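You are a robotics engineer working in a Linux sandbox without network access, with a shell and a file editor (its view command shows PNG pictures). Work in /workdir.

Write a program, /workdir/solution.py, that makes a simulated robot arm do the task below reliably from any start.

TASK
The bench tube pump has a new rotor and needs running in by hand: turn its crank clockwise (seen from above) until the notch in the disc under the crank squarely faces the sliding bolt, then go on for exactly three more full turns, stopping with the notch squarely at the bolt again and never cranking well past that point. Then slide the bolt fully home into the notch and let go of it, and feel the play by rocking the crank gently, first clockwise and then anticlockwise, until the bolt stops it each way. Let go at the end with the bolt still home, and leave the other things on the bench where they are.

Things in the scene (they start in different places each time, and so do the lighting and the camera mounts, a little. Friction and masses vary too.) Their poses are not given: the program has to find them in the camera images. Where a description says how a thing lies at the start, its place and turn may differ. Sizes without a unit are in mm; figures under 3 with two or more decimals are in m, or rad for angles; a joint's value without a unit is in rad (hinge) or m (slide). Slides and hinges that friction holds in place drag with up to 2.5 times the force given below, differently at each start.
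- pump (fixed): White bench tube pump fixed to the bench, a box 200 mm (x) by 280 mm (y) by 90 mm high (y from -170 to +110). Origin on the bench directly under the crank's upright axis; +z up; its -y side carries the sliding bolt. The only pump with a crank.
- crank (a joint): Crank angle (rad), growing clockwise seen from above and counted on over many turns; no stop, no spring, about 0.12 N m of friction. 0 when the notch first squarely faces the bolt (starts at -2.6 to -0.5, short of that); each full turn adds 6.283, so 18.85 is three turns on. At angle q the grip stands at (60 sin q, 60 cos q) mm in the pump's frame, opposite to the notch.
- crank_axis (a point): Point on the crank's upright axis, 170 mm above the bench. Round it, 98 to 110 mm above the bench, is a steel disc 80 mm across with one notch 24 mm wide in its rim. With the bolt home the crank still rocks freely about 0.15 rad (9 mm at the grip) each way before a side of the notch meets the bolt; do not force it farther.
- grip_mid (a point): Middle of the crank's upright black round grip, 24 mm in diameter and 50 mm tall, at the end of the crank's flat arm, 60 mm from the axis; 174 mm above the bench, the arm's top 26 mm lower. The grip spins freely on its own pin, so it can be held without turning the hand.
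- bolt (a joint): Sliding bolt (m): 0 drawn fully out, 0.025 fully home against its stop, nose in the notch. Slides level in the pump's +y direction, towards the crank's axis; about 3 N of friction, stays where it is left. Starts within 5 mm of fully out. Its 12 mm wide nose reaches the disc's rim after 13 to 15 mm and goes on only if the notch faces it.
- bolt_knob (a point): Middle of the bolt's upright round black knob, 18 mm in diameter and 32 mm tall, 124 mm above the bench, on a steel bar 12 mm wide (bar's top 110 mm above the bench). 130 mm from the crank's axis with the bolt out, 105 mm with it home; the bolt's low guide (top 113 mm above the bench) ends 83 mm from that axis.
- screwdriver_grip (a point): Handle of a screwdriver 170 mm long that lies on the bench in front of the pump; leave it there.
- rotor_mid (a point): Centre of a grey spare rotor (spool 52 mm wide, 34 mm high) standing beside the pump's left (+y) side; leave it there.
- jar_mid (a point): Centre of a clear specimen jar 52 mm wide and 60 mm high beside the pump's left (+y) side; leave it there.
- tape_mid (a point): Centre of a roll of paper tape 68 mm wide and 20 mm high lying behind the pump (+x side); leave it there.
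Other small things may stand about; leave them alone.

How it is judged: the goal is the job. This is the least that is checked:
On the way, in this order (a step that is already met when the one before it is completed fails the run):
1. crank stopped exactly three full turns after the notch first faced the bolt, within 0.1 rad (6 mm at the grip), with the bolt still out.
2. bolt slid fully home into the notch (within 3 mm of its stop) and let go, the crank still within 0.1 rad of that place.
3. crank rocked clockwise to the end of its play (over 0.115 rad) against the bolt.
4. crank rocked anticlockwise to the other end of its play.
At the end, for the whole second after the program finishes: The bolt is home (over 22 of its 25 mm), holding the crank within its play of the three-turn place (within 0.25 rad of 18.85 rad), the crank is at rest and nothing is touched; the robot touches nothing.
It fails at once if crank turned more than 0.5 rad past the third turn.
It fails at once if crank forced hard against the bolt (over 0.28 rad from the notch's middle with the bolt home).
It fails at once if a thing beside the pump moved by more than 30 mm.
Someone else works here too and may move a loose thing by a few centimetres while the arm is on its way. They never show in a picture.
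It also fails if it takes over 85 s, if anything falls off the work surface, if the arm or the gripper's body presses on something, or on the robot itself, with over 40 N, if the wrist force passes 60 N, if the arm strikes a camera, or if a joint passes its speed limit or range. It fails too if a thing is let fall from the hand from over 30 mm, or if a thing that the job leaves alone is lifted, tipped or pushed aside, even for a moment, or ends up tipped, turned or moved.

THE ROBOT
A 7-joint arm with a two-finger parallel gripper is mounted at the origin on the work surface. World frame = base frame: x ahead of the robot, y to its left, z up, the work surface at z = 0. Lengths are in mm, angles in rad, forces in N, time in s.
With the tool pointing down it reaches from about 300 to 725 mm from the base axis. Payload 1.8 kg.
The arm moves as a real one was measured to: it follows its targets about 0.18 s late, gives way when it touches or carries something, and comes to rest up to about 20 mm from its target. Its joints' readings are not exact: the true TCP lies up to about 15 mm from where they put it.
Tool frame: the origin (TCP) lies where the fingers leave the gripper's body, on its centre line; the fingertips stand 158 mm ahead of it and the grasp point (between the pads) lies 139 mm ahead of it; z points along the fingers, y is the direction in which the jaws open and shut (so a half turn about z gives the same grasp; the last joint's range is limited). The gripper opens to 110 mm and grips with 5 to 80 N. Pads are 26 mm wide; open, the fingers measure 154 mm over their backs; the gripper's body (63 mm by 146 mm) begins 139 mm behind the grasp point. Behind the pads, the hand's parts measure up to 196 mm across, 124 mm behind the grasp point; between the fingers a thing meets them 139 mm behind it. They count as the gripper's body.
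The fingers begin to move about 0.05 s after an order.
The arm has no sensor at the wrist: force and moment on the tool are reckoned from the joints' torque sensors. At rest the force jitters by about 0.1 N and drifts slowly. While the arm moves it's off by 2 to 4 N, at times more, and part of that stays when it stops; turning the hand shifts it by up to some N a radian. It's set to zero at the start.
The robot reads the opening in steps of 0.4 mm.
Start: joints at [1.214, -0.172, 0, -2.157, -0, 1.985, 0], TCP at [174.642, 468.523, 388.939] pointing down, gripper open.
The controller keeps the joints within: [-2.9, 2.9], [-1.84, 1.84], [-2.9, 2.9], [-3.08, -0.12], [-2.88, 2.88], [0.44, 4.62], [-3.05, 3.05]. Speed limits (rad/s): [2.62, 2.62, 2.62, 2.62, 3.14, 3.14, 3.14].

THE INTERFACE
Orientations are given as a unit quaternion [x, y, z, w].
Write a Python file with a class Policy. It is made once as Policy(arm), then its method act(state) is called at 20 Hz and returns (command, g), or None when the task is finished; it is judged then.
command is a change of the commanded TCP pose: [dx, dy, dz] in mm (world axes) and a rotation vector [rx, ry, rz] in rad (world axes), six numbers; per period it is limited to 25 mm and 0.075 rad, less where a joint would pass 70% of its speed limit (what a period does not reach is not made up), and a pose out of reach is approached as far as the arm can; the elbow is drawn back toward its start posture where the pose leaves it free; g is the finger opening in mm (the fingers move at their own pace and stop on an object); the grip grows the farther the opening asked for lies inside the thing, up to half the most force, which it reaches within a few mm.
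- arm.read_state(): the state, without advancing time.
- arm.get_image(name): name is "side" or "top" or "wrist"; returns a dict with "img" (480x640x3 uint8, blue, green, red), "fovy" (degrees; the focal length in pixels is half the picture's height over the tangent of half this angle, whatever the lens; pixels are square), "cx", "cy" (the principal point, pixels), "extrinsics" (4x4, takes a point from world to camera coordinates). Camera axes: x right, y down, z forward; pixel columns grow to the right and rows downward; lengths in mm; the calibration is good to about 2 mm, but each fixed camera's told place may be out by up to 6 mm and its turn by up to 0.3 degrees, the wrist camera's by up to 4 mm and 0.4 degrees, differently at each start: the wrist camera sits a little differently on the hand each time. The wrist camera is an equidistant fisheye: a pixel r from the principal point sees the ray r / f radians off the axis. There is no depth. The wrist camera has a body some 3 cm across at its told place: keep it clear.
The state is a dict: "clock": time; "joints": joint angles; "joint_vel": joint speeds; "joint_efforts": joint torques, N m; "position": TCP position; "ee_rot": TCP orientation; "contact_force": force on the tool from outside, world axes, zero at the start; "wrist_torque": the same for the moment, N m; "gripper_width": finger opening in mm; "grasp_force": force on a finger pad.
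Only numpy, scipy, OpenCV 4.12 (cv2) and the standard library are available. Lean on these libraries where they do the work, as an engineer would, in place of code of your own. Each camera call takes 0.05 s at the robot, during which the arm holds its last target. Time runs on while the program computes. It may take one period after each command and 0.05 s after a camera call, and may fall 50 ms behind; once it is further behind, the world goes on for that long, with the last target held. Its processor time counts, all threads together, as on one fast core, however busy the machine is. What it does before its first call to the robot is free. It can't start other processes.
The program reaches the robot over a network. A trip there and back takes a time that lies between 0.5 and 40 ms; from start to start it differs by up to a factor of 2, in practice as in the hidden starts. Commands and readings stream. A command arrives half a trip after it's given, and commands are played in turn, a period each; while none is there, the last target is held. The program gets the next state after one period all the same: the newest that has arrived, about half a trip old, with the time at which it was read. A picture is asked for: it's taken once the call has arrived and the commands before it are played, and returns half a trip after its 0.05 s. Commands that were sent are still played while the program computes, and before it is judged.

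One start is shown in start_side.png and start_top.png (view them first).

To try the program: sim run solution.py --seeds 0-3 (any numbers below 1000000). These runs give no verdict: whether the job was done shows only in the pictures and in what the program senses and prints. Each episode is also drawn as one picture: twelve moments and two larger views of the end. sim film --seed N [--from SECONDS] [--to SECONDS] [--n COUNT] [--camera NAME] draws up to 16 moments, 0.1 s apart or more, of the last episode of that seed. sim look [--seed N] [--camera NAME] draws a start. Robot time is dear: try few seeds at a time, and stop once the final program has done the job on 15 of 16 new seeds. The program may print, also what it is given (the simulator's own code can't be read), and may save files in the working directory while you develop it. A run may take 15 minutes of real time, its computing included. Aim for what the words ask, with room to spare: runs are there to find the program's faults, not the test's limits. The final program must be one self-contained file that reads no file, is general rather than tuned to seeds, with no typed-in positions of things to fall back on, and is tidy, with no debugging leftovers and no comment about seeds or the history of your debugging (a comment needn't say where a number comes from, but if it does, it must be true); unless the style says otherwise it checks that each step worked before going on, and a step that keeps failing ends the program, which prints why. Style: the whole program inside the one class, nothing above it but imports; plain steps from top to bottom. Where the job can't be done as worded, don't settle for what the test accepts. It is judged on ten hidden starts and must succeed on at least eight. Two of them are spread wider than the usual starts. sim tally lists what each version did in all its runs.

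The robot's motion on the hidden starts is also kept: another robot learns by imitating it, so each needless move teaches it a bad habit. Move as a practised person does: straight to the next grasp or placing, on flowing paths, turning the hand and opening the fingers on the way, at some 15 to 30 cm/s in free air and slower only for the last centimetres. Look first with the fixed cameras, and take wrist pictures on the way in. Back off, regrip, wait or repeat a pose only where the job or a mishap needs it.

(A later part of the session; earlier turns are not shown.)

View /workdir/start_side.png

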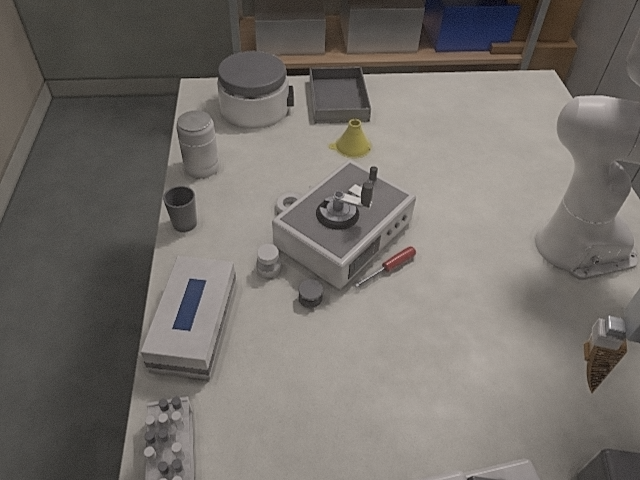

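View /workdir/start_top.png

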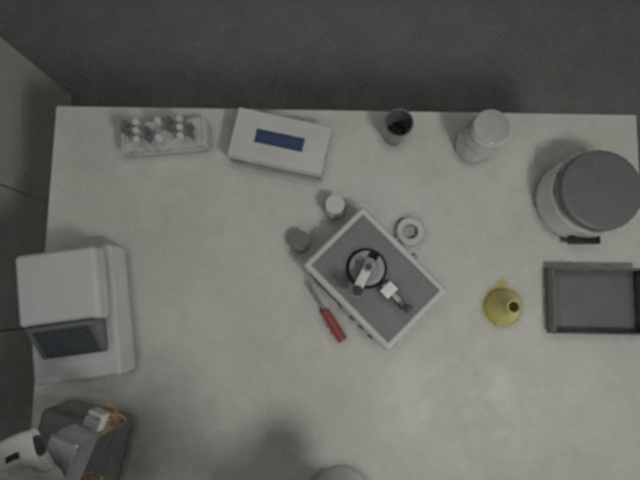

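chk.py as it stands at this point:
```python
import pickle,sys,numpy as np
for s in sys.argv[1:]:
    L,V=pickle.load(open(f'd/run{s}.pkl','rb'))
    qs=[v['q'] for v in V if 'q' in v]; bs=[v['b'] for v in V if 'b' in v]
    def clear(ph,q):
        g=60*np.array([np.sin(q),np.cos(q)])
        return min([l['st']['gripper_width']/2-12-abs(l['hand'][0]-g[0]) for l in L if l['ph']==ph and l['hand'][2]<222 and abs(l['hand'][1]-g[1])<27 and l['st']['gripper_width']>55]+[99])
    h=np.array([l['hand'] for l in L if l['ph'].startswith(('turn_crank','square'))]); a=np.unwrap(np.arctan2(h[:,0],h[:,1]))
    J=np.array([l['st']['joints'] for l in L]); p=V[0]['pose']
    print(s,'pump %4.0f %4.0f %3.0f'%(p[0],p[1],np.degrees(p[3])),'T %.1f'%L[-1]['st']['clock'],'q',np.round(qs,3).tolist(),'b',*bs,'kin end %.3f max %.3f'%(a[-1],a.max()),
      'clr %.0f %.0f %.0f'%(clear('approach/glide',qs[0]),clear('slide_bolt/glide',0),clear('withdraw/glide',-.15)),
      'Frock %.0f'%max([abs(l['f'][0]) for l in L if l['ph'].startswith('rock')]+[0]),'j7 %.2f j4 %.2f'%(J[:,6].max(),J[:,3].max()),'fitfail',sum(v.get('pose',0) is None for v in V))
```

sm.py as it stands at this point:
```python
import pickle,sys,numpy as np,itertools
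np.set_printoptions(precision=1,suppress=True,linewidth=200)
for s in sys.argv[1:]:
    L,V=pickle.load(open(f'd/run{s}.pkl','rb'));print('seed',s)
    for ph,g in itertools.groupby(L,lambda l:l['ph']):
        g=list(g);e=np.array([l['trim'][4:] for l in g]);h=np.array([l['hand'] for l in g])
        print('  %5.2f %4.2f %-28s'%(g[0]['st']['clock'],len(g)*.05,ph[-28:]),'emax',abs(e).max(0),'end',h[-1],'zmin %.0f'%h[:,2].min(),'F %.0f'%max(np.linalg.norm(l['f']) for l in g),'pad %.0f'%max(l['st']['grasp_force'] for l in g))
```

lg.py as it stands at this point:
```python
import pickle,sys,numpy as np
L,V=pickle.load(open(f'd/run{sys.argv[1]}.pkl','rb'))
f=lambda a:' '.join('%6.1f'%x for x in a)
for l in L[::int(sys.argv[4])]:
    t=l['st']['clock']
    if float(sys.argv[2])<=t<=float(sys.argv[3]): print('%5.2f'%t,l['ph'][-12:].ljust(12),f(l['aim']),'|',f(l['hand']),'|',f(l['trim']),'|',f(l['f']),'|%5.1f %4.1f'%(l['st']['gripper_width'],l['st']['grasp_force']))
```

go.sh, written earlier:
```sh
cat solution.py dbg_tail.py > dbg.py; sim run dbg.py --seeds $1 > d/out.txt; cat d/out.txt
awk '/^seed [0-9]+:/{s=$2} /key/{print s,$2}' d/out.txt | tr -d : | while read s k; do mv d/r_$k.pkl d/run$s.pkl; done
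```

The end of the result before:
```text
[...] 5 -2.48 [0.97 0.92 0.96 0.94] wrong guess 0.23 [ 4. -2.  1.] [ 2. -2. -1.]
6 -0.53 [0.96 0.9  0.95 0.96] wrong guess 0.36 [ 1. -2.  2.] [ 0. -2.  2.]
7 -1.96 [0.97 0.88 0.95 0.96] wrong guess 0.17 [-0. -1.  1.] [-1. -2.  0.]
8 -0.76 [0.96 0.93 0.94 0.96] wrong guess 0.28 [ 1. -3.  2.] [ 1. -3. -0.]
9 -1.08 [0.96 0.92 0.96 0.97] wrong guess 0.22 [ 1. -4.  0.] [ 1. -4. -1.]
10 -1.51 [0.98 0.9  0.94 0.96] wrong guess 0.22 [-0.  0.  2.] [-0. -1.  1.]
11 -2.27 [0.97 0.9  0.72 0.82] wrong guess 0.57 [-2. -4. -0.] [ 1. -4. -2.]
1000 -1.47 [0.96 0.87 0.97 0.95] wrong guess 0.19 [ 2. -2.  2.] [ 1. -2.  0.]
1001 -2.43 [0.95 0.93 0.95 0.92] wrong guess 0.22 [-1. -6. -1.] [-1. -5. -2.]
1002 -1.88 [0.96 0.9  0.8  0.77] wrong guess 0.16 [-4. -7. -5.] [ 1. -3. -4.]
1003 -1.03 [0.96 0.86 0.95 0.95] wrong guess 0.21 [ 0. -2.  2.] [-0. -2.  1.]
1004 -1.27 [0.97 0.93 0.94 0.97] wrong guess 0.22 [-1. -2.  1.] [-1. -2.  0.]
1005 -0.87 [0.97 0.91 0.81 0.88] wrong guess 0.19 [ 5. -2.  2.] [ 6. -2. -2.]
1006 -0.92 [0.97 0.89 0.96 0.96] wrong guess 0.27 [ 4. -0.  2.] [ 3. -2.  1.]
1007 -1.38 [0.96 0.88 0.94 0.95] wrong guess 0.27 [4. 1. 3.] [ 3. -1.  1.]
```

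```bash
cd /workdir; bash go.sh 2000-2013 >/dev/null; grep -E "Stopped|FAIL|Error|stopped" d/out.txt; grep -o "{'wrist.*" d/out.txt | paste - - -; grep -o "ran (.*" d/out.txt | xargs; python3 chk.py {2000..2013}; python3 sm.py {2000..2013} | grep -E "glide|settle" | awk '{print $3,$NF}' | sort | uniq -c; sim run solution.py --seeds 2014-2015 | tee d/o2.txt; cp $(grep -o "/workdir/pics/.*2014.png" d/o2.txt) d/a.png; cp $(grep -o "/workdir/pics/.*2015.png" d/o2.txt) d/b.png; sed -n 1,215p solution.py
```

View /workdir/d/a.png

View /workdir/d/b.png

```text
{'wrist_N': 11.0, 'joint_speed': 0.39}	{'wrist_N': 14.01, 'joint_speed': 0.26}	{'wrist_N': 10.42, 'joint_speed': 0.43}
{'wrist_N': 12.75, 'joint_speed': 0.29}	{'wrist_N': 13.39, 'joint_speed': 0.36}	{'wrist_N': 11.22, 'joint_speed': 0.27}
{'wrist_N': 15.49, 'joint_speed': 0.35}	{'wrist_N': 14.5, 'joint_speed': 0.32}	{'wrist_N': 11.29, 'joint_speed': 0.44}
{'wrist_N': 14.21, 'joint_speed': 0.38}	{'wrist_N': 14.47, 'joint_speed': 0.43}	{'wrist_N': 10.46, 'joint_speed': 0.4}
{'wrist_N': 11.18, 'joint_speed': 0.35}	{'wrist_N': 13.55, 'joint_speed': 0.32}	
ran (25.51 s) ran (27.16 s) ran (26.0 s) ran (26.45 s) ran (26.32 s) ran (26.6 s) ran (26.15 s) ran (26.04 s) ran (25.2 s) ran (26.25 s) ran (25.45 s) ran (26.18 s) ran (25.4 s) ran (26.46 s)
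2000 pump  581  134   8 T 24.1 q [-1.225, -0.575, 0.0, 0.0, 0.155, -0.145] b 25.0 kin end 18.842 max 18.842 clr 14 12 13 Frock 8 j7 1.77 j4 -1.65 fitfail 0
2001 pump  611  -21  22 T 25.8 q [-1.675, -0.61, -0.01, -0.005, 0.14, -0.15] b 25.5 kin end 18.804 max 18.804 clr 16 15 16 Frock 10 j7 1.26 j4 -1.60 fitfail 0
2002 pump  533  119 -12 T 24.6 q [-1.155, -0.44, 0.005, 0.015, 0.14, -0.14] b 25.25 kin end 18.843 max 18.843 clr 15 13 16 Frock 11 j7 2.12 j4 -1.86 fitfail 0
2003 pump  597   11  13 T 25.1 q [-0.535, -0.51, 0.01, 0.01, 0.14, -0.145] b 25.25 kin end 18.846 max 18.846 clr 14 13 15 Frock 7 j7 1.48 j4 -1.64 fitfail 0
2004 pump  572   54  -7 T 24.9 q [-1.41, -0.54, 0.01, 0.005, 0.155, -0.13] b 25.0 kin end 18.843 max 18.843 clr 14 11 15 Frock 9 j7 1.91 j4 -1.74 fitfail 0
2005 pump  489   23   9 T 25.2 q [-2.565, -0.565, -0.005, 0.0, 0.135, -0.14] b 25.25 kin end 18.813 max 18.813 clr 15 13 14 Frock 9 j7 1.59 j4 -2.10 fitfail 0
2006 pump  604  145   1 T 24.8 q [-1.965, -0.615, 0.01, 0.01, 0.15, -0.14] b 25.0 kin end 18.841 max 18.841 clr 14 12 16 Frock 6 j7 1.91 j4 -1.54 fitfail 0
2007 pump  509  125  20 T 24.7 q [-1.985, -0.565, -0.01, -0.005, 0.14, -0.14] b 25.5 kin end 18.822 max 18.822 clr 16 13 13 Frock 7 j7 1.59 j4 -2.00 fitfail 0
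2008 pump  580  143 -17 T 23.8 q [-2.075, -0.595, 0.0, -0.01, 0.16, -0.14] b 25.25 kin end 18.824 max 18.824 clr 14 12 16 Frock 7 j7 2.22 j4 -1.61 fitfail 0
2009 pump  558   58  -5 T 24.9 q [-1.87, -0.64, -0.005, 0.0, 0.125, -0.14] b 25.75 kin end 18.839 max 18.839 clr 11 13 14 Frock 6 j7 1.87 j4 -1.78 fitfail 0
2010 pump  480   -7  -9 T 24.1 q [-0.785, -0.47, 0.015, 0.025, 0.15, -0.135] b 25.0 kin end 18.837 max 18.837 clr 14 13 15 Frock 10 j7 1.90 j4 -2.10 fitfail 0
2011 pump  490   -0 -18 T 24.8 q [-1.19, -0.495, 0.01, 0.015, 0.14, -0.145] b 25.0 kin end 18.845 max 18.845 clr 17 12 15 Frock 11 j7 2.04 j4 -2.09 fitfail 0
2012 pump  513 -112 -39 T 24.0 q [-0.82, -0.51, 0.015, 0.01, 0.15, -0.145] b 25.25 kin end 18.845 max 18.845 clr 11 12 15 Frock 9 j7 2.21 j4 -1.92 fitfail 0
2013 pump  541   33   9 T 25.1 q [-0.815, -0.545, 0.0, 0.0, 0.135, -0.14] b 25.0 kin end 18.843 max 18.843 clr 14 13 14 Frock 10 j7 1.60 j4 -1.87 fitfail 0
     14 approach/glide 0
     28 slide_bolt/glide 0
      9 slide_bolt/grasp/settle 0
     15 take_grip/grasp/settle 0
     14 withdraw/glide 0
seed 2014: ran (25.95 s)
  peaks (forces smoothed over 0.04 s; joint_speed as a share of its limit): {'wrist_N': 12.47, 'joint_speed': 0.38}
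seed 2015: ran (26.05 s)
  peaks (forces smoothed over 0.04 s; joint_speed as a share of its limit): {'wrist_N': 10.23, 'joint_speed': 0.22}
seed 2014 drawn, picture: /workdir/pics/film_57_2014.png
seed 2015 drawn, picture: /workdir/pics/film_57_2015.png
2 run
import cv2
import numpy as np
from scipy.interpolate import BPoly
from scipy.ndimage import gaussian_filter1d, map_coordinates, maximum_filter
from scipy.optimize import least_squares
from scipy.spatial.transform import Rotation


class Policy:
    """Runs in the tube pump: crank three turns, slide the bolt home, feel the play.

    Lengths are in mm. Moves are planned for the grasp point in the pump's frame, whose pose
    is (x, y, z, yaw, pitch, roll). The jaws shut along the pump's x and the wrist camera is
    on the bolt's side, so it looks down on the notch and the hand never has to turn again.
    """

    # The pump
    PANEL_X, PANEL_Y, PANEL_Z = (-85, 85), (-155, 95), 92
    RING_RADIUS, RING_Z = 48, 93.3
    DISC_RADIUS, DISC_Z, NOTCH_WIDTH = 40, 110, 24
    CRANK_RADIUS, GRIP_WIDTH, GRIP_TOP = 60, 24, 199
    KNOB_Y, KNOB_WIDTH, KNOB_TOP = -130, 18, 140
    NOSE_Y, BOLT_START, BOLT_TRAVEL = -55, 2.5, 25
    LAST_ANGLE, PLAY = 6 * np.pi, 0.15

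    # The hand
    GRASP_DEPTH, FINGERTIP = 139, (13, 0, 158)
    HAND_IN_PUMP = Rotation.from_euler("xz", [np.pi, -np.pi / 2])
    GRIP_HOLD_Z, KNOB_HOLD_Z, OPEN = 182, 138, 62

    # The arm follows its target like a delayed, damped spring with friction
    DELAY, DAMPING, INERTIA = 0.09, 0.17, 0.025     # s, s, s^2
    FRICTION = np.array([5.5, 2.5, 2.0])            # as a lag in mm: outward, sideways, upward
    SMOOTHING, GAIN_P, GAIN_I, GAIN_D = 15, 0.25, 2.5, 0.03
    MAX_FORCE, TRIES = 35, 3

    class Failed(Exception):
        """A step did not work; the message says why."""

    def __init__(self, arm):
        self.outline = self.pump_outline()
        self.arm, self.state = arm, arm.read_state()
        self.time, self.period = 0.0, 0.05
        self.sent_position = np.array(self.state["position"], float)
        self.sent_rotation = Rotation.from_quat(self.state["ee_rot"])
        self.opening = self.state["gripper_width"]

        self.pump = None                # the pump's pose as last seen
        self.bias = 0.0                 # the wrist camera's error along the jaws
        self.grasp_in_camera = None     # the grasp point in the wrist camera's axes
        self.finger_row = None          # wrist pictures show the fingers from this row down

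        self.aim = None                 # where the grasp point is being sent, in the pump's frame
        self.target = self.grasp_point()                        # the same in the world
        self.plan, self.velocity = self.grasp_point(), np.zeros(3)      # the target, smoothed
        self.history = [np.r_[self.time, self.plan]]
        self.error = np.zeros(3)
        self.trim = np.zeros(3)         # integral term in free air
        self.push = 0.0                 # integral term along the way a held thing moves
        self.tare = None                # the force reading before the present grasp
        self.steps = self.run()

    def act(self, state):
        self.period = float(np.clip(state["clock"] - self.state["clock"], 0.03, 0.15))
        self.time += self.period
        self.state = state
        return next(self.steps, None)

    # ------------------------------------------------------------------ the job

    def run(self):
        try:
            angle = self.survey()
            yield from self.approach(angle)
            angle = yield from self.take_grip(angle)
            yield from self.turn_crank(angle)
            yield from self.square_notch()
            angle = yield from self.slide_bolt()
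            angle = yield from self.take_grip(angle)
            yield from self.rock_crank(angle)
        except self.Failed as reason:
            print("Stopped:", reason)
        if self.pump is not None:
            yield from self.withdraw()

    def survey(self):
        """Find the pump with the fixed cameras; return the crank's angle."""
        for _ in range(self.TRIES):
            top = self.picture("top")
            self.pump = self.fit_pump(top, self.search_pump(top))
            if self.pump is not None:
                break
        else:
            raise self.Failed("the top camera does not show the pump")
        self.aim = self.hand()

        wrist = self.picture("wrist")
        tip = self.state["position"] + self.sent_rotation.apply(self.FINGERTIP)
        self.finger_row = int(self.project(wrist, tip)[1])
        self.grasp_in_camera = wrist["extrinsics"] @ np.r_[self.grasp_point(), 1]

        side = self.picture("side")
        side_pose = self.fit_pump(side, self.shift_pump(side))
        sights = [(top, self.pump), (side, self.pump if side_pose is None else side_pose)]
        return self.crank_angle(sights, -1.7, 1.7)

    def approach(self, angle):
        """Swing over and down to the grip, correcting the aim from wrist pictures on the way."""
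        grip = self.grip_at(angle)
        midway = np.r_[(0.4 * self.aim + 0.6 * grip)[:2], grip[2] + 120]
        route = [midway, grip + [0, 0, 160], grip + [0, 0, 100], grip]
        seen = False

        def look():
            nonlocal seen
            seen |= self.look_at_pump() is not None

        def last_chance():
            if not seen:
                self.insist_on_pump()

        yield from self.glide(route, 270, braking=1.4, looks={170: look, 85: look, 55: last_chance})

    def take_grip(self, angle):
        """Take hold of the grip; after a miss, look from above and come down again."""
        above = self.grip_at(0) + [0, 0, 100]
        for _ in range(self.TRIES):
            if (yield from self.grasp(self.GRIP_WIDTH)):
                return angle
            yield from self.release()
            yield from self.glide([self.aim + [0, 0, 100]] * 2 + [above], 200)
            yield from self.settle(5)
            angle = self.crank_angle([(self.insist_on_pump(), self.pump)], -1.5, 1.9)
            grip = self.grip_at(angle)
            yield from self.glide([grip + [0, 0, 100]] * 2 + [grip], 200)
        raise self.Failed("the fingers keep missing the crank's grip")

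    def turn_crank(self, start):
        """Crank to just short of the three-turn place, sighting the notch on its last time round."""
        sweep = self.LAST_ANGLE - 0.08 - start
        looked = False
        for share in self.pace(sweep * self.CRANK_RADIUS / 150, 0.7, 1.4):
            angle = start + share * sweep
            x, y, _ = self.hand()
            yield self.command(self.grip_at(angle), along=np.array([y, -x, 0]) / np.hypot(x, y))
            if not self.holds(self.GRIP_WIDTH):
                raise self.Failed("the grip slipped out of the fingers")
            if np.cos(angle - np.arctan2(x, y)) < 0:
                raise self.Failed("the crank does not follow")
            if not looked and angle > self.LAST_ANGLE - 0.4:
                looked = True
                self.look_at_held_crank()
            elif angle > self.LAST_ANGLE - 0.1:
                return

    def square_notch(self):
        """Creep the last millimetres until the notch squarely faces the bolt, and check it."""
        sense = 1
        for _ in range(self.TRIES):
            along = np.array([sense, 0, 0])
            for _ in range(50):
                before = self.hand() @ along
                yield self.command(self.aim + 11 * self.period * along, along)
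                now = self.hand() @ along
                if now + self.DELAY * (now - before) / self.period > -0.3:      # it coasts the rest
                    break
            yield from self.ease_off()
            angle = self.look_at_held_crank()
            if abs(angle) < 0.045:
                return
            sense = -np.sign(angle)
        raise self.Failed(f"the notch stays {angle:.2f} rad off the bolt")

    def slide_bolt(self):
        """Slide the bolt home, let go and check it on the way back; return the crank's angle."""
        over_hub, over_home = [0, 0, 215], [0, self.KNOB_Y + self.BOLT_TRAVEL, 225]
        bolt, views = self.BOLT_START, []
        yield from self.release()
        for _ in range(self.TRIES):
            y = self.KNOB_Y + bolt
            yield from self.glide([over_hub, [0, y, 225], [0, y, self.KNOB_HOLD_Z]], 200)
            if (yield from self.grasp(self.KNOB_WIDTH)):
                yield from self.push_to_stop([0, 1, 0], self.BOLT_TRAVEL - bolt,
                                             speed=30, most_drag=7.5, firmness=5)
            yield from self.release()
            yield from self.glide([over_home, over_hub, self.grip_at(0)], 200,
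                                  looks={12: lambda: views.append(self.insist_on_pump())})
            bolt = self.bolt_position(views[-1])
            angle = self.crank_angle([(views[-1], self.pump)], 0, 0.4)
            if abs(angle) > 0.1:
                raise self.Failed(f"the crank has shifted {angle:.2f} rad off the bolt")
            if bolt > self.BOLT_TRAVEL - 1.5:
                return angle
        raise self.Failed(f"the bolt goes in only {bolt:.0f} mm")

    def rock_crank(self, angle):
        """Rock the crank against the bolt, clockwise and then anticlockwise."""
        for sense in (1, -1):
            for _ in range(self.TRIES):
                way = (self.PLAY - sense * angle) * self.CRANK_RADIUS
                felt = yield from self.push_to_stop([sense, 0, 0], way, speed=18, most_drag=5, firmness=2.5)
                angle = self.crank_angle([(self.insist_on_pump(), self.pump)], 0, 0.4)
                if sense * angle > self.PLAY + 0.07:
                    raise self.Failed("the bolt does not stop the crank")
                if felt and sense * angle > self.PLAY - 0.025:
                    break
            else:
                raise self.Failed(f"no end of the play felt; the crank is at {angle:.2f} rad")

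    def withdraw(self):
        """Let go and lift the fingers clear of the pump."""
        yield from self.release()
        yield from self.glide([self.aim + [0, 0, 70]], 200)

    # ------------------------------------------------------------------ handling
```

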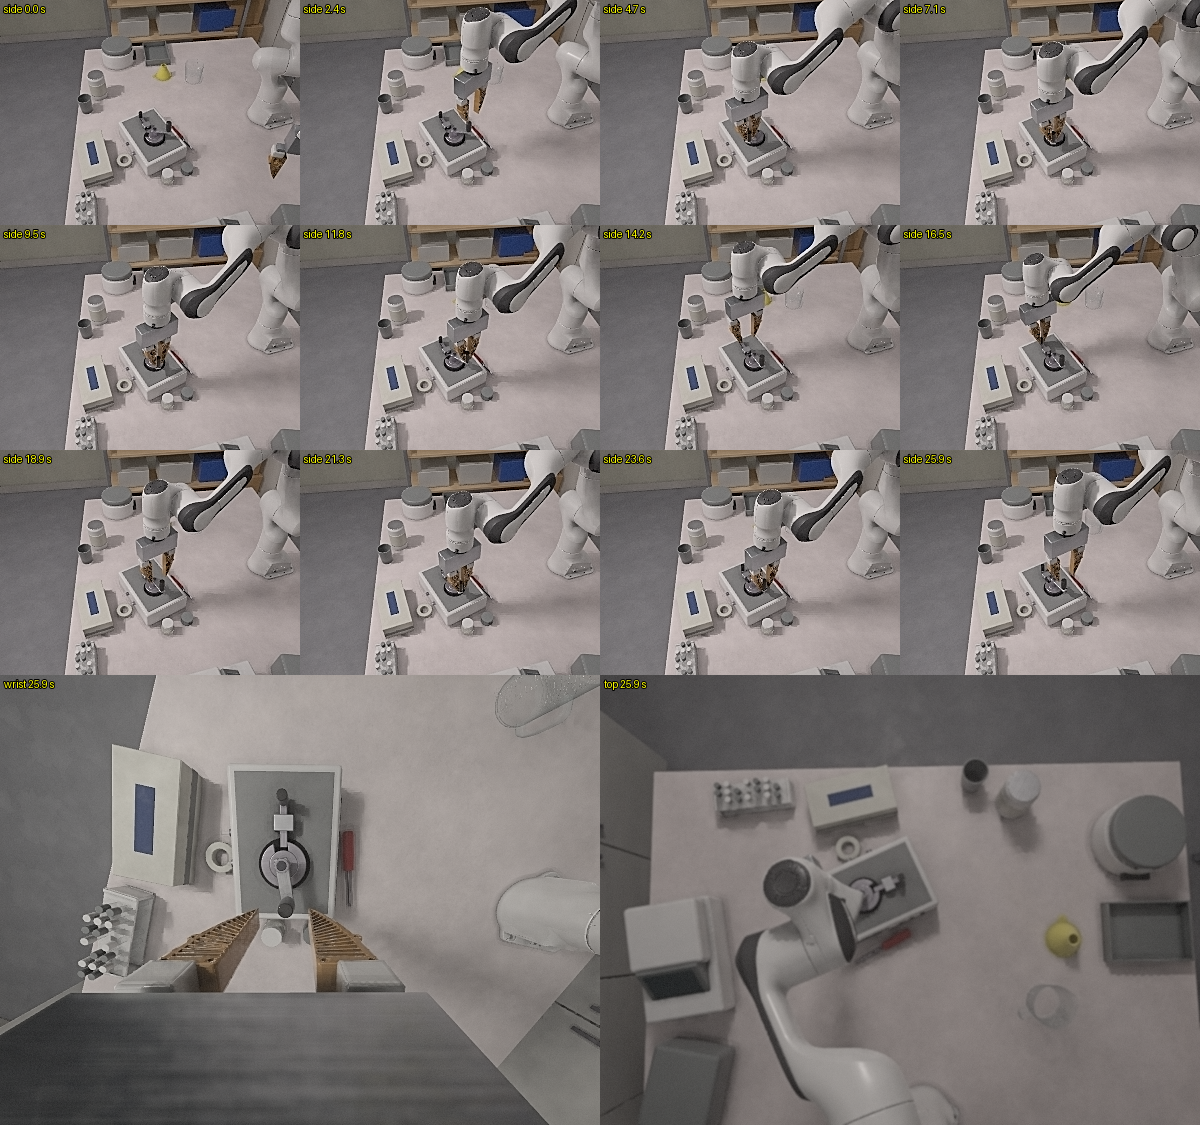

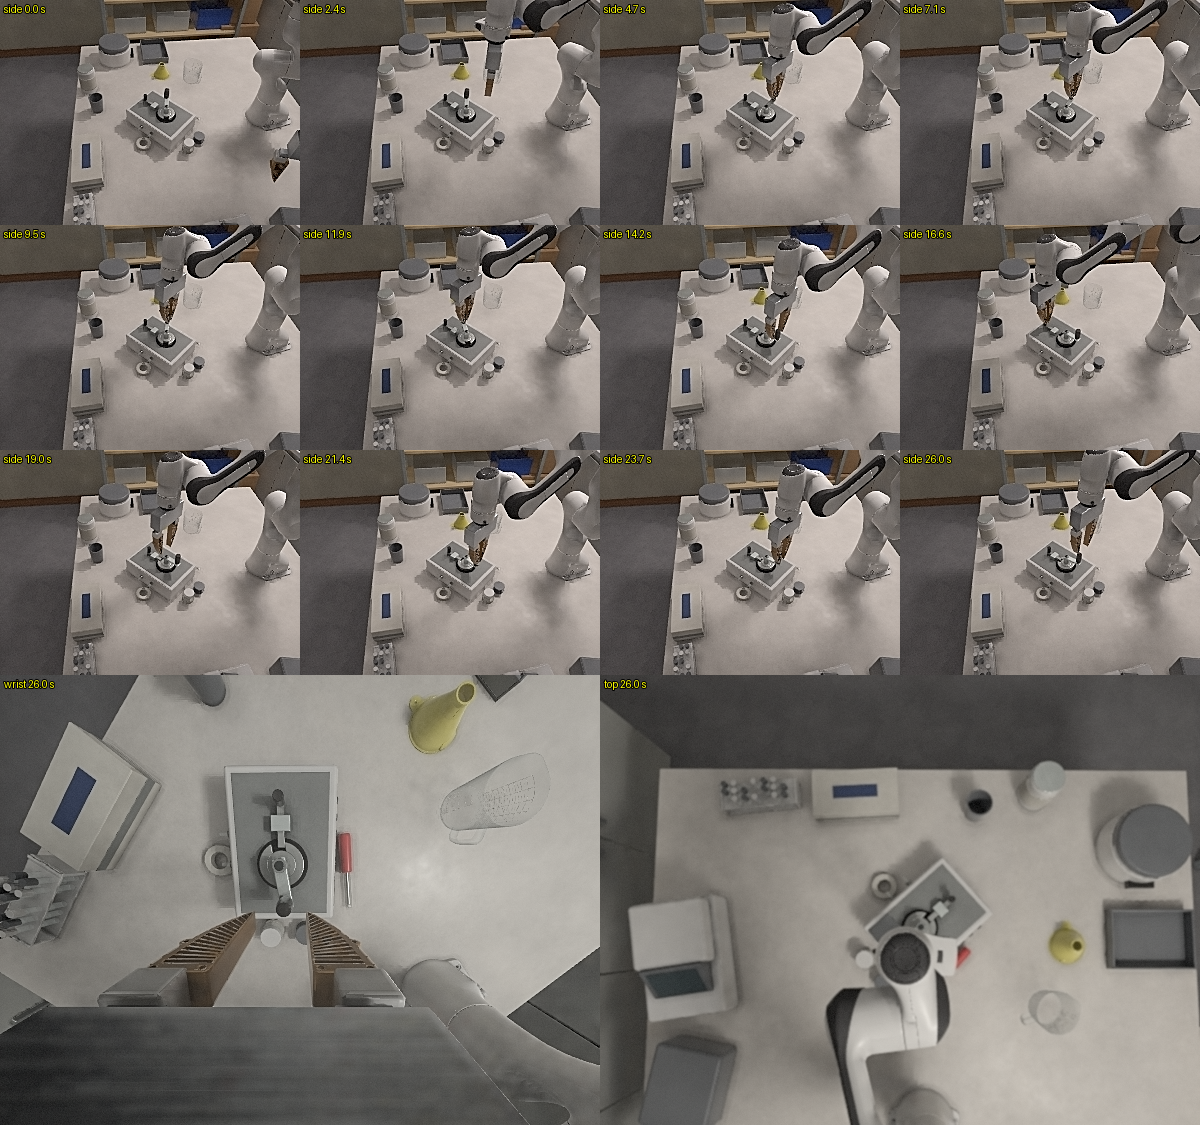

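```bash
cd /workdir; python3 lg.py 2009 20.2 24.2 2 | cut -c1-62,114-150; python3 - <<'E'
import pickle,cv2,numpy as np
ims=[]
for s in (2009,2013):
    L,V=pickle.load(open(f'd/run{s}.pkl','rb'))
    ims.append(np.hstack([cv2.resize(v['img'][70:190,235:360],None,fx=4,fy=4,interpolation=cv2.INTER_CUBIC) for v in V[-3:]]))
cv2.imwrite('d/w.png',np.vstack(ims))
for s in range(2000,2014):
    L,V=pickle.load(open(f'd/run{s}.pkl','rb'));x=[l['hand'][0] for l in L if l['ph'].startswith('rock')];print(s,'%.1f %.1f'%(max(x),min(x)),end=' | ')
E
sim tally | tail -20
```

View /workdir/d/w.png

```text
20.23 push_to_stop    0.7   60.6  183.6 |   -2.0   60.6  183.5 |   -1.2   -1.7   -0.7 | 21.2 40.0
20.32 push_to_stop    2.5   60.6  183.6 |   -1.8   60.6  183.6 |   -1.9   -2.0   -1.3 | 21.2 40.0
20.43 push_to_stop    4.3   60.6  183.6 |   -0.6   60.7  183.6 |   -2.1   -2.3    0.4 | 21.2 40.0
20.52 push_to_stop    6.1   60.6  183.6 |    1.9   60.7  183.6 |   -2.6   -0.9    0.3 | 21.2 39.9
20.62 push_to_stop    7.9   60.6  183.6 |    4.7   60.6  183.5 |   -2.3   -0.3    0.6 | 21.2 39.9
20.73 push_to_stop    9.7   60.6  183.6 |    7.2   60.3  183.5 |   -3.4   -0.9    1.4 | 21.2 39.9
20.82 push_to_stop   11.5   60.6  183.6 |    9.2   60.1  183.5 |   -2.9   -0.8    0.8 | 21.2 39.9
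20.93 push_to_stop   13.3   60.6  183.6 |   10.0   60.0  183.5 |   -4.0    0.1    0.3 | 21.2 39.9
21.02 push_to_stop   15.1   60.6  183.6 |   10.1   59.9  183.5 |   -3.9   -0.2    1.1 | 21.2 39.9
21.12 push_to_stop   16.6   60.6  183.6 |   10.3   59.9  183.5 |   -4.9   -0.1    1.2 | 21.2 39.9
21.23 push_to_stop   16.8   60.6  183.6 |   10.5   59.9  183.5 |   -5.6    0.2    2.0 | 21.2 40.0
21.42 push_to_stop    7.0   59.6  183.4 |   10.5   59.6  183.4 |   -6.3   -0.1    2.9 | 21.2 40.0
21.52 push_to_stop    5.2   59.6  183.4 |   10.4   59.7  183.4 |   -5.4   -0.9    2.8 | 21.2 40.0
21.62 push_to_stop    3.4   59.6  183.4 |    9.6   59.7  183.3 |    0.0   -0.3   -0.1 | 21.2 40.0
21.72 push_to_stop    3.2   59.6  183.4 |    9.5   59.7  183.3 |    0.9   -0.7    0.3 | 21.2 40.0
21.82 push_to_stop    3.0   59.6  183.4 |    9.3   59.8  183.3 |    1.5   -0.8   -0.7 | 21.2 40.0
21.92 push_to_stop    2.9   59.6  183.4 |    9.2   59.8  183.3 |    1.6   -0.6   -0.0 | 21.2 40.0
22.02 push_to_stop    2.9   59.6  183.4 |    9.2   59.8  183.3 |    1.9   -0.6    0.2 | 21.2 40.0
22.12 push_to_stop    2.9   59.6  183.4 |    9.2   59.8  183.3 |    2.2   -0.7    0.3 | 21.2 40.0
22.22 push_to_stop    2.8   59.6  183.4 |    9.1   59.8  183.3 |    2.3   -0.9    0.2 | 21.2 40.0
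22.32 push_to_stop    2.6   59.6  183.4 |    8.9   59.8  183.3 |    3.0   -0.6    0.4 | 21.2 40.0
22.42 push_to_stop    1.7   59.6  183.4 |    8.0   60.0  183.4 |    2.8   -0.6   -0.0 | 21.2 40.0
22.52 push_to_stop    0.2   59.6  183.4 |    6.5   60.2  183.4 |    2.4   -0.7   -0.6 | 21.2 40.0
22.62 push_to_stop   -1.6   59.6  183.4 |    4.3   60.4  183.4 |    2.8   -0.5   -1.3 | 21.2 40.0
22.72 push_to_stop   -3.4   59.6  183.4 |    1.2   60.5  183.4 |    2.4   -0.8   -1.7 | 21.2 39.9
22.82 push_to_stop   -5.2   59.6  183.4 |   -2.5   60.5  183.5 |    2.9   -1.7   -1.1 | 21.2 39.9
22.92 push_to_stop   -7.0   59.6  183.4 |   -5.6   60.4  183.5 |    3.2   -0.3   -1.3 | 21.2 39.9
23.02 push_to_stop   -8.8   59.6  183.4 |   -7.7   60.1  183.5 |    2.7   -1.0   -1.4 | 21.2 39.9
23.12 push_to_stop  -10.6   59.6  183.4 |   -9.1   60.0  183.5 |    2.2   -1.1   -1.8 | 21.2 39.9
23.22 push_to_stop  -12.4   59.6  183.4 |   -9.7   59.9  183.5 |    3.1   -1.0   -1.7 | 21.2 39.9
23.32 push_to_stop  -14.2   59.6  183.4 |   -9.8   59.9  183.5 |    4.1   -1.1   -2.3 | 21.2 39.9
23.42 push_to_stop  -16.0   59.6  183.4 |  -10.0   59.9  183.5 |    4.5   -1.2   -2.3 | 21.2 39.9
23.52 push_to_stop  -16.5   59.6  183.4 |  -10.2   60.0  183.5 |    5.2   -1.4   -2.3 | 21.2 39.9
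23.71 ase/ease_off   -9.6   59.7  183.3 |   -9.7   59.7  183.3 |    0.0    0.0    0.0 | 21.2 39.9
23.81 draw/release   -9.6   59.7  183.3 |   -9.6   59.6  183.4 |    0.0    0.0    0.0 | 21.2 39.9
23.91 thdraw/glide   -9.6   59.7  183.4 |   -8.2   59.6  183.2 |    0.0    0.0    0.0 | 32.9  0.0
24.01 thdraw/glide   -9.6   59.7  186.1 |   -6.8   59.9  183.1 |    0.0    0.0    0.0 | 57.5  0.0
24.11 thdraw/glide   -9.6   59.7  194.6 |   -6.0   60.1  183.1 |    0.0    0.0    0.0 | 61.6  0.0
2000 10.7 -9.7 | 2001 10.4 -10.9 | 2002 9.8 -11.7 | 2003 9.8 -10.6 | 2004 11.0 -9.9 | 2005 10.5 -11.0 | 2006 10.2 -10.6 | 2007 10.6 -10.2 | 2008 11.1 -10.1 | 2009 10.5 -10.2 | 2010 9.6 -11.2 | 2011 10.8 -10.4 | 2012 10.6 -10.4 | 2013 10.5 -10.7 | version 1, grab.py: 12 runs, on seeds 0-11; peak wrist force 0 N, highest fall 0 mm, largest shift of a thing to be left alone 0 mm
version 2, ex.py: 2 runs, on seeds 0-1; peak wrist force 2 N, highest fall 0 mm, largest shift of a thing to be left alone 0 mm
version 3, dbg.py: 2 runs, on seeds 0-1; peak wrist force 13 N, highest fall 0 mm, largest shift of a thing to be left alone 0 mm
version 4, dbg.py: 2 runs, on seeds 0-1; peak wrist force 0 N, highest fall 0 mm, largest shift of a thing to be left alone 0 mm
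version 5, dbg.py: 2 runs, on seeds 0-1; peak wrist force 14 N, highest fall 0 mm, largest shift of a thing to be left alone 0 mm
version 6, dbg.py: 3 runs, on seeds 1-3; peak wrist force 12 N, highest fall 0 mm, largest shift of a thing to be left alone 0 mm
version 7, dbg.py: 8 runs, on seeds 4-11; peak wrist force 15 N, highest fall 0 mm, largest shift of a thing to be left alone 0 mm
version 8, fault.py: 1 runs, on seeds 7; peak wrist force 14 N, highest fall 0 mm, largest shift of a thing to be left alone 0 mm
version 9, fault.py: 1 runs, on seeds 7; peak wrist force 14 N, highest fall 0 mm, largest shift of a thing to be left alone 0 mm
version 10, dbg.py: 8 runs, on seeds 1000-1007; peak wrist force 14 N, highest fall 0 mm, largest shift of a thing to be left alone 0 mm
version 11, dbg.py: 14 runs, on seeds 2000-2013; peak wrist force 16 N, highest fall 0 mm, largest shift of a thing to be left alone 0 mm
version 12, solution.py as it stands: 2 runs, on seeds 2014-2015; peak wrist force 12 N, highest fall 0 mm, largest shift of a thing to be left alone 0 mm
```

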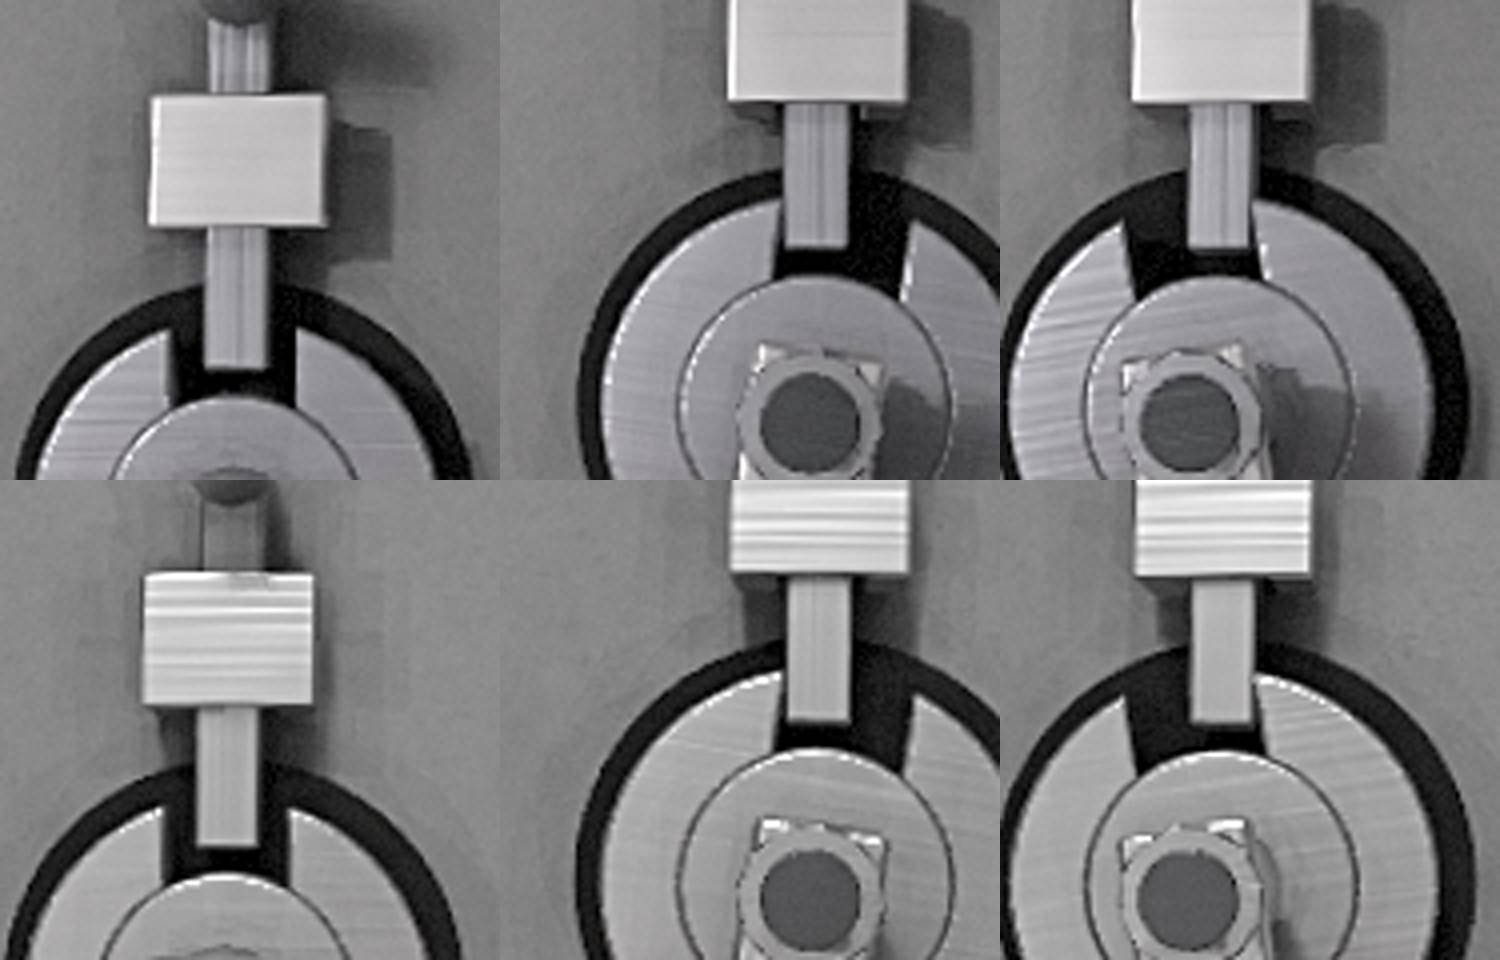

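```bash
cd /workdir; sed -i 's/self.PLAY - 0.025/self.PLAY - 0.035/' solution.py; sim run solution.py --seeds 2009; grep -nE "open\(|pickle|seed|print" solution.py; mkdir -p dev; for f in *.py go.sh; do [ $f != solution.py ] && mv $f dev/; done; ls
```

```text
seed 2009: ran (26.25 s)
  peaks (forces smoothed over 0.04 s; joint_speed as a share of its limit): {'wrist_N': 14.21, 'joint_speed': 0.38}
seed 2009 drawn, picture: /workdir/pics/film_58_2009.png
1 run
82:            print("Stopped:", reason)
d
dev
pics
solution.py
start_side.png
start_top.png
```

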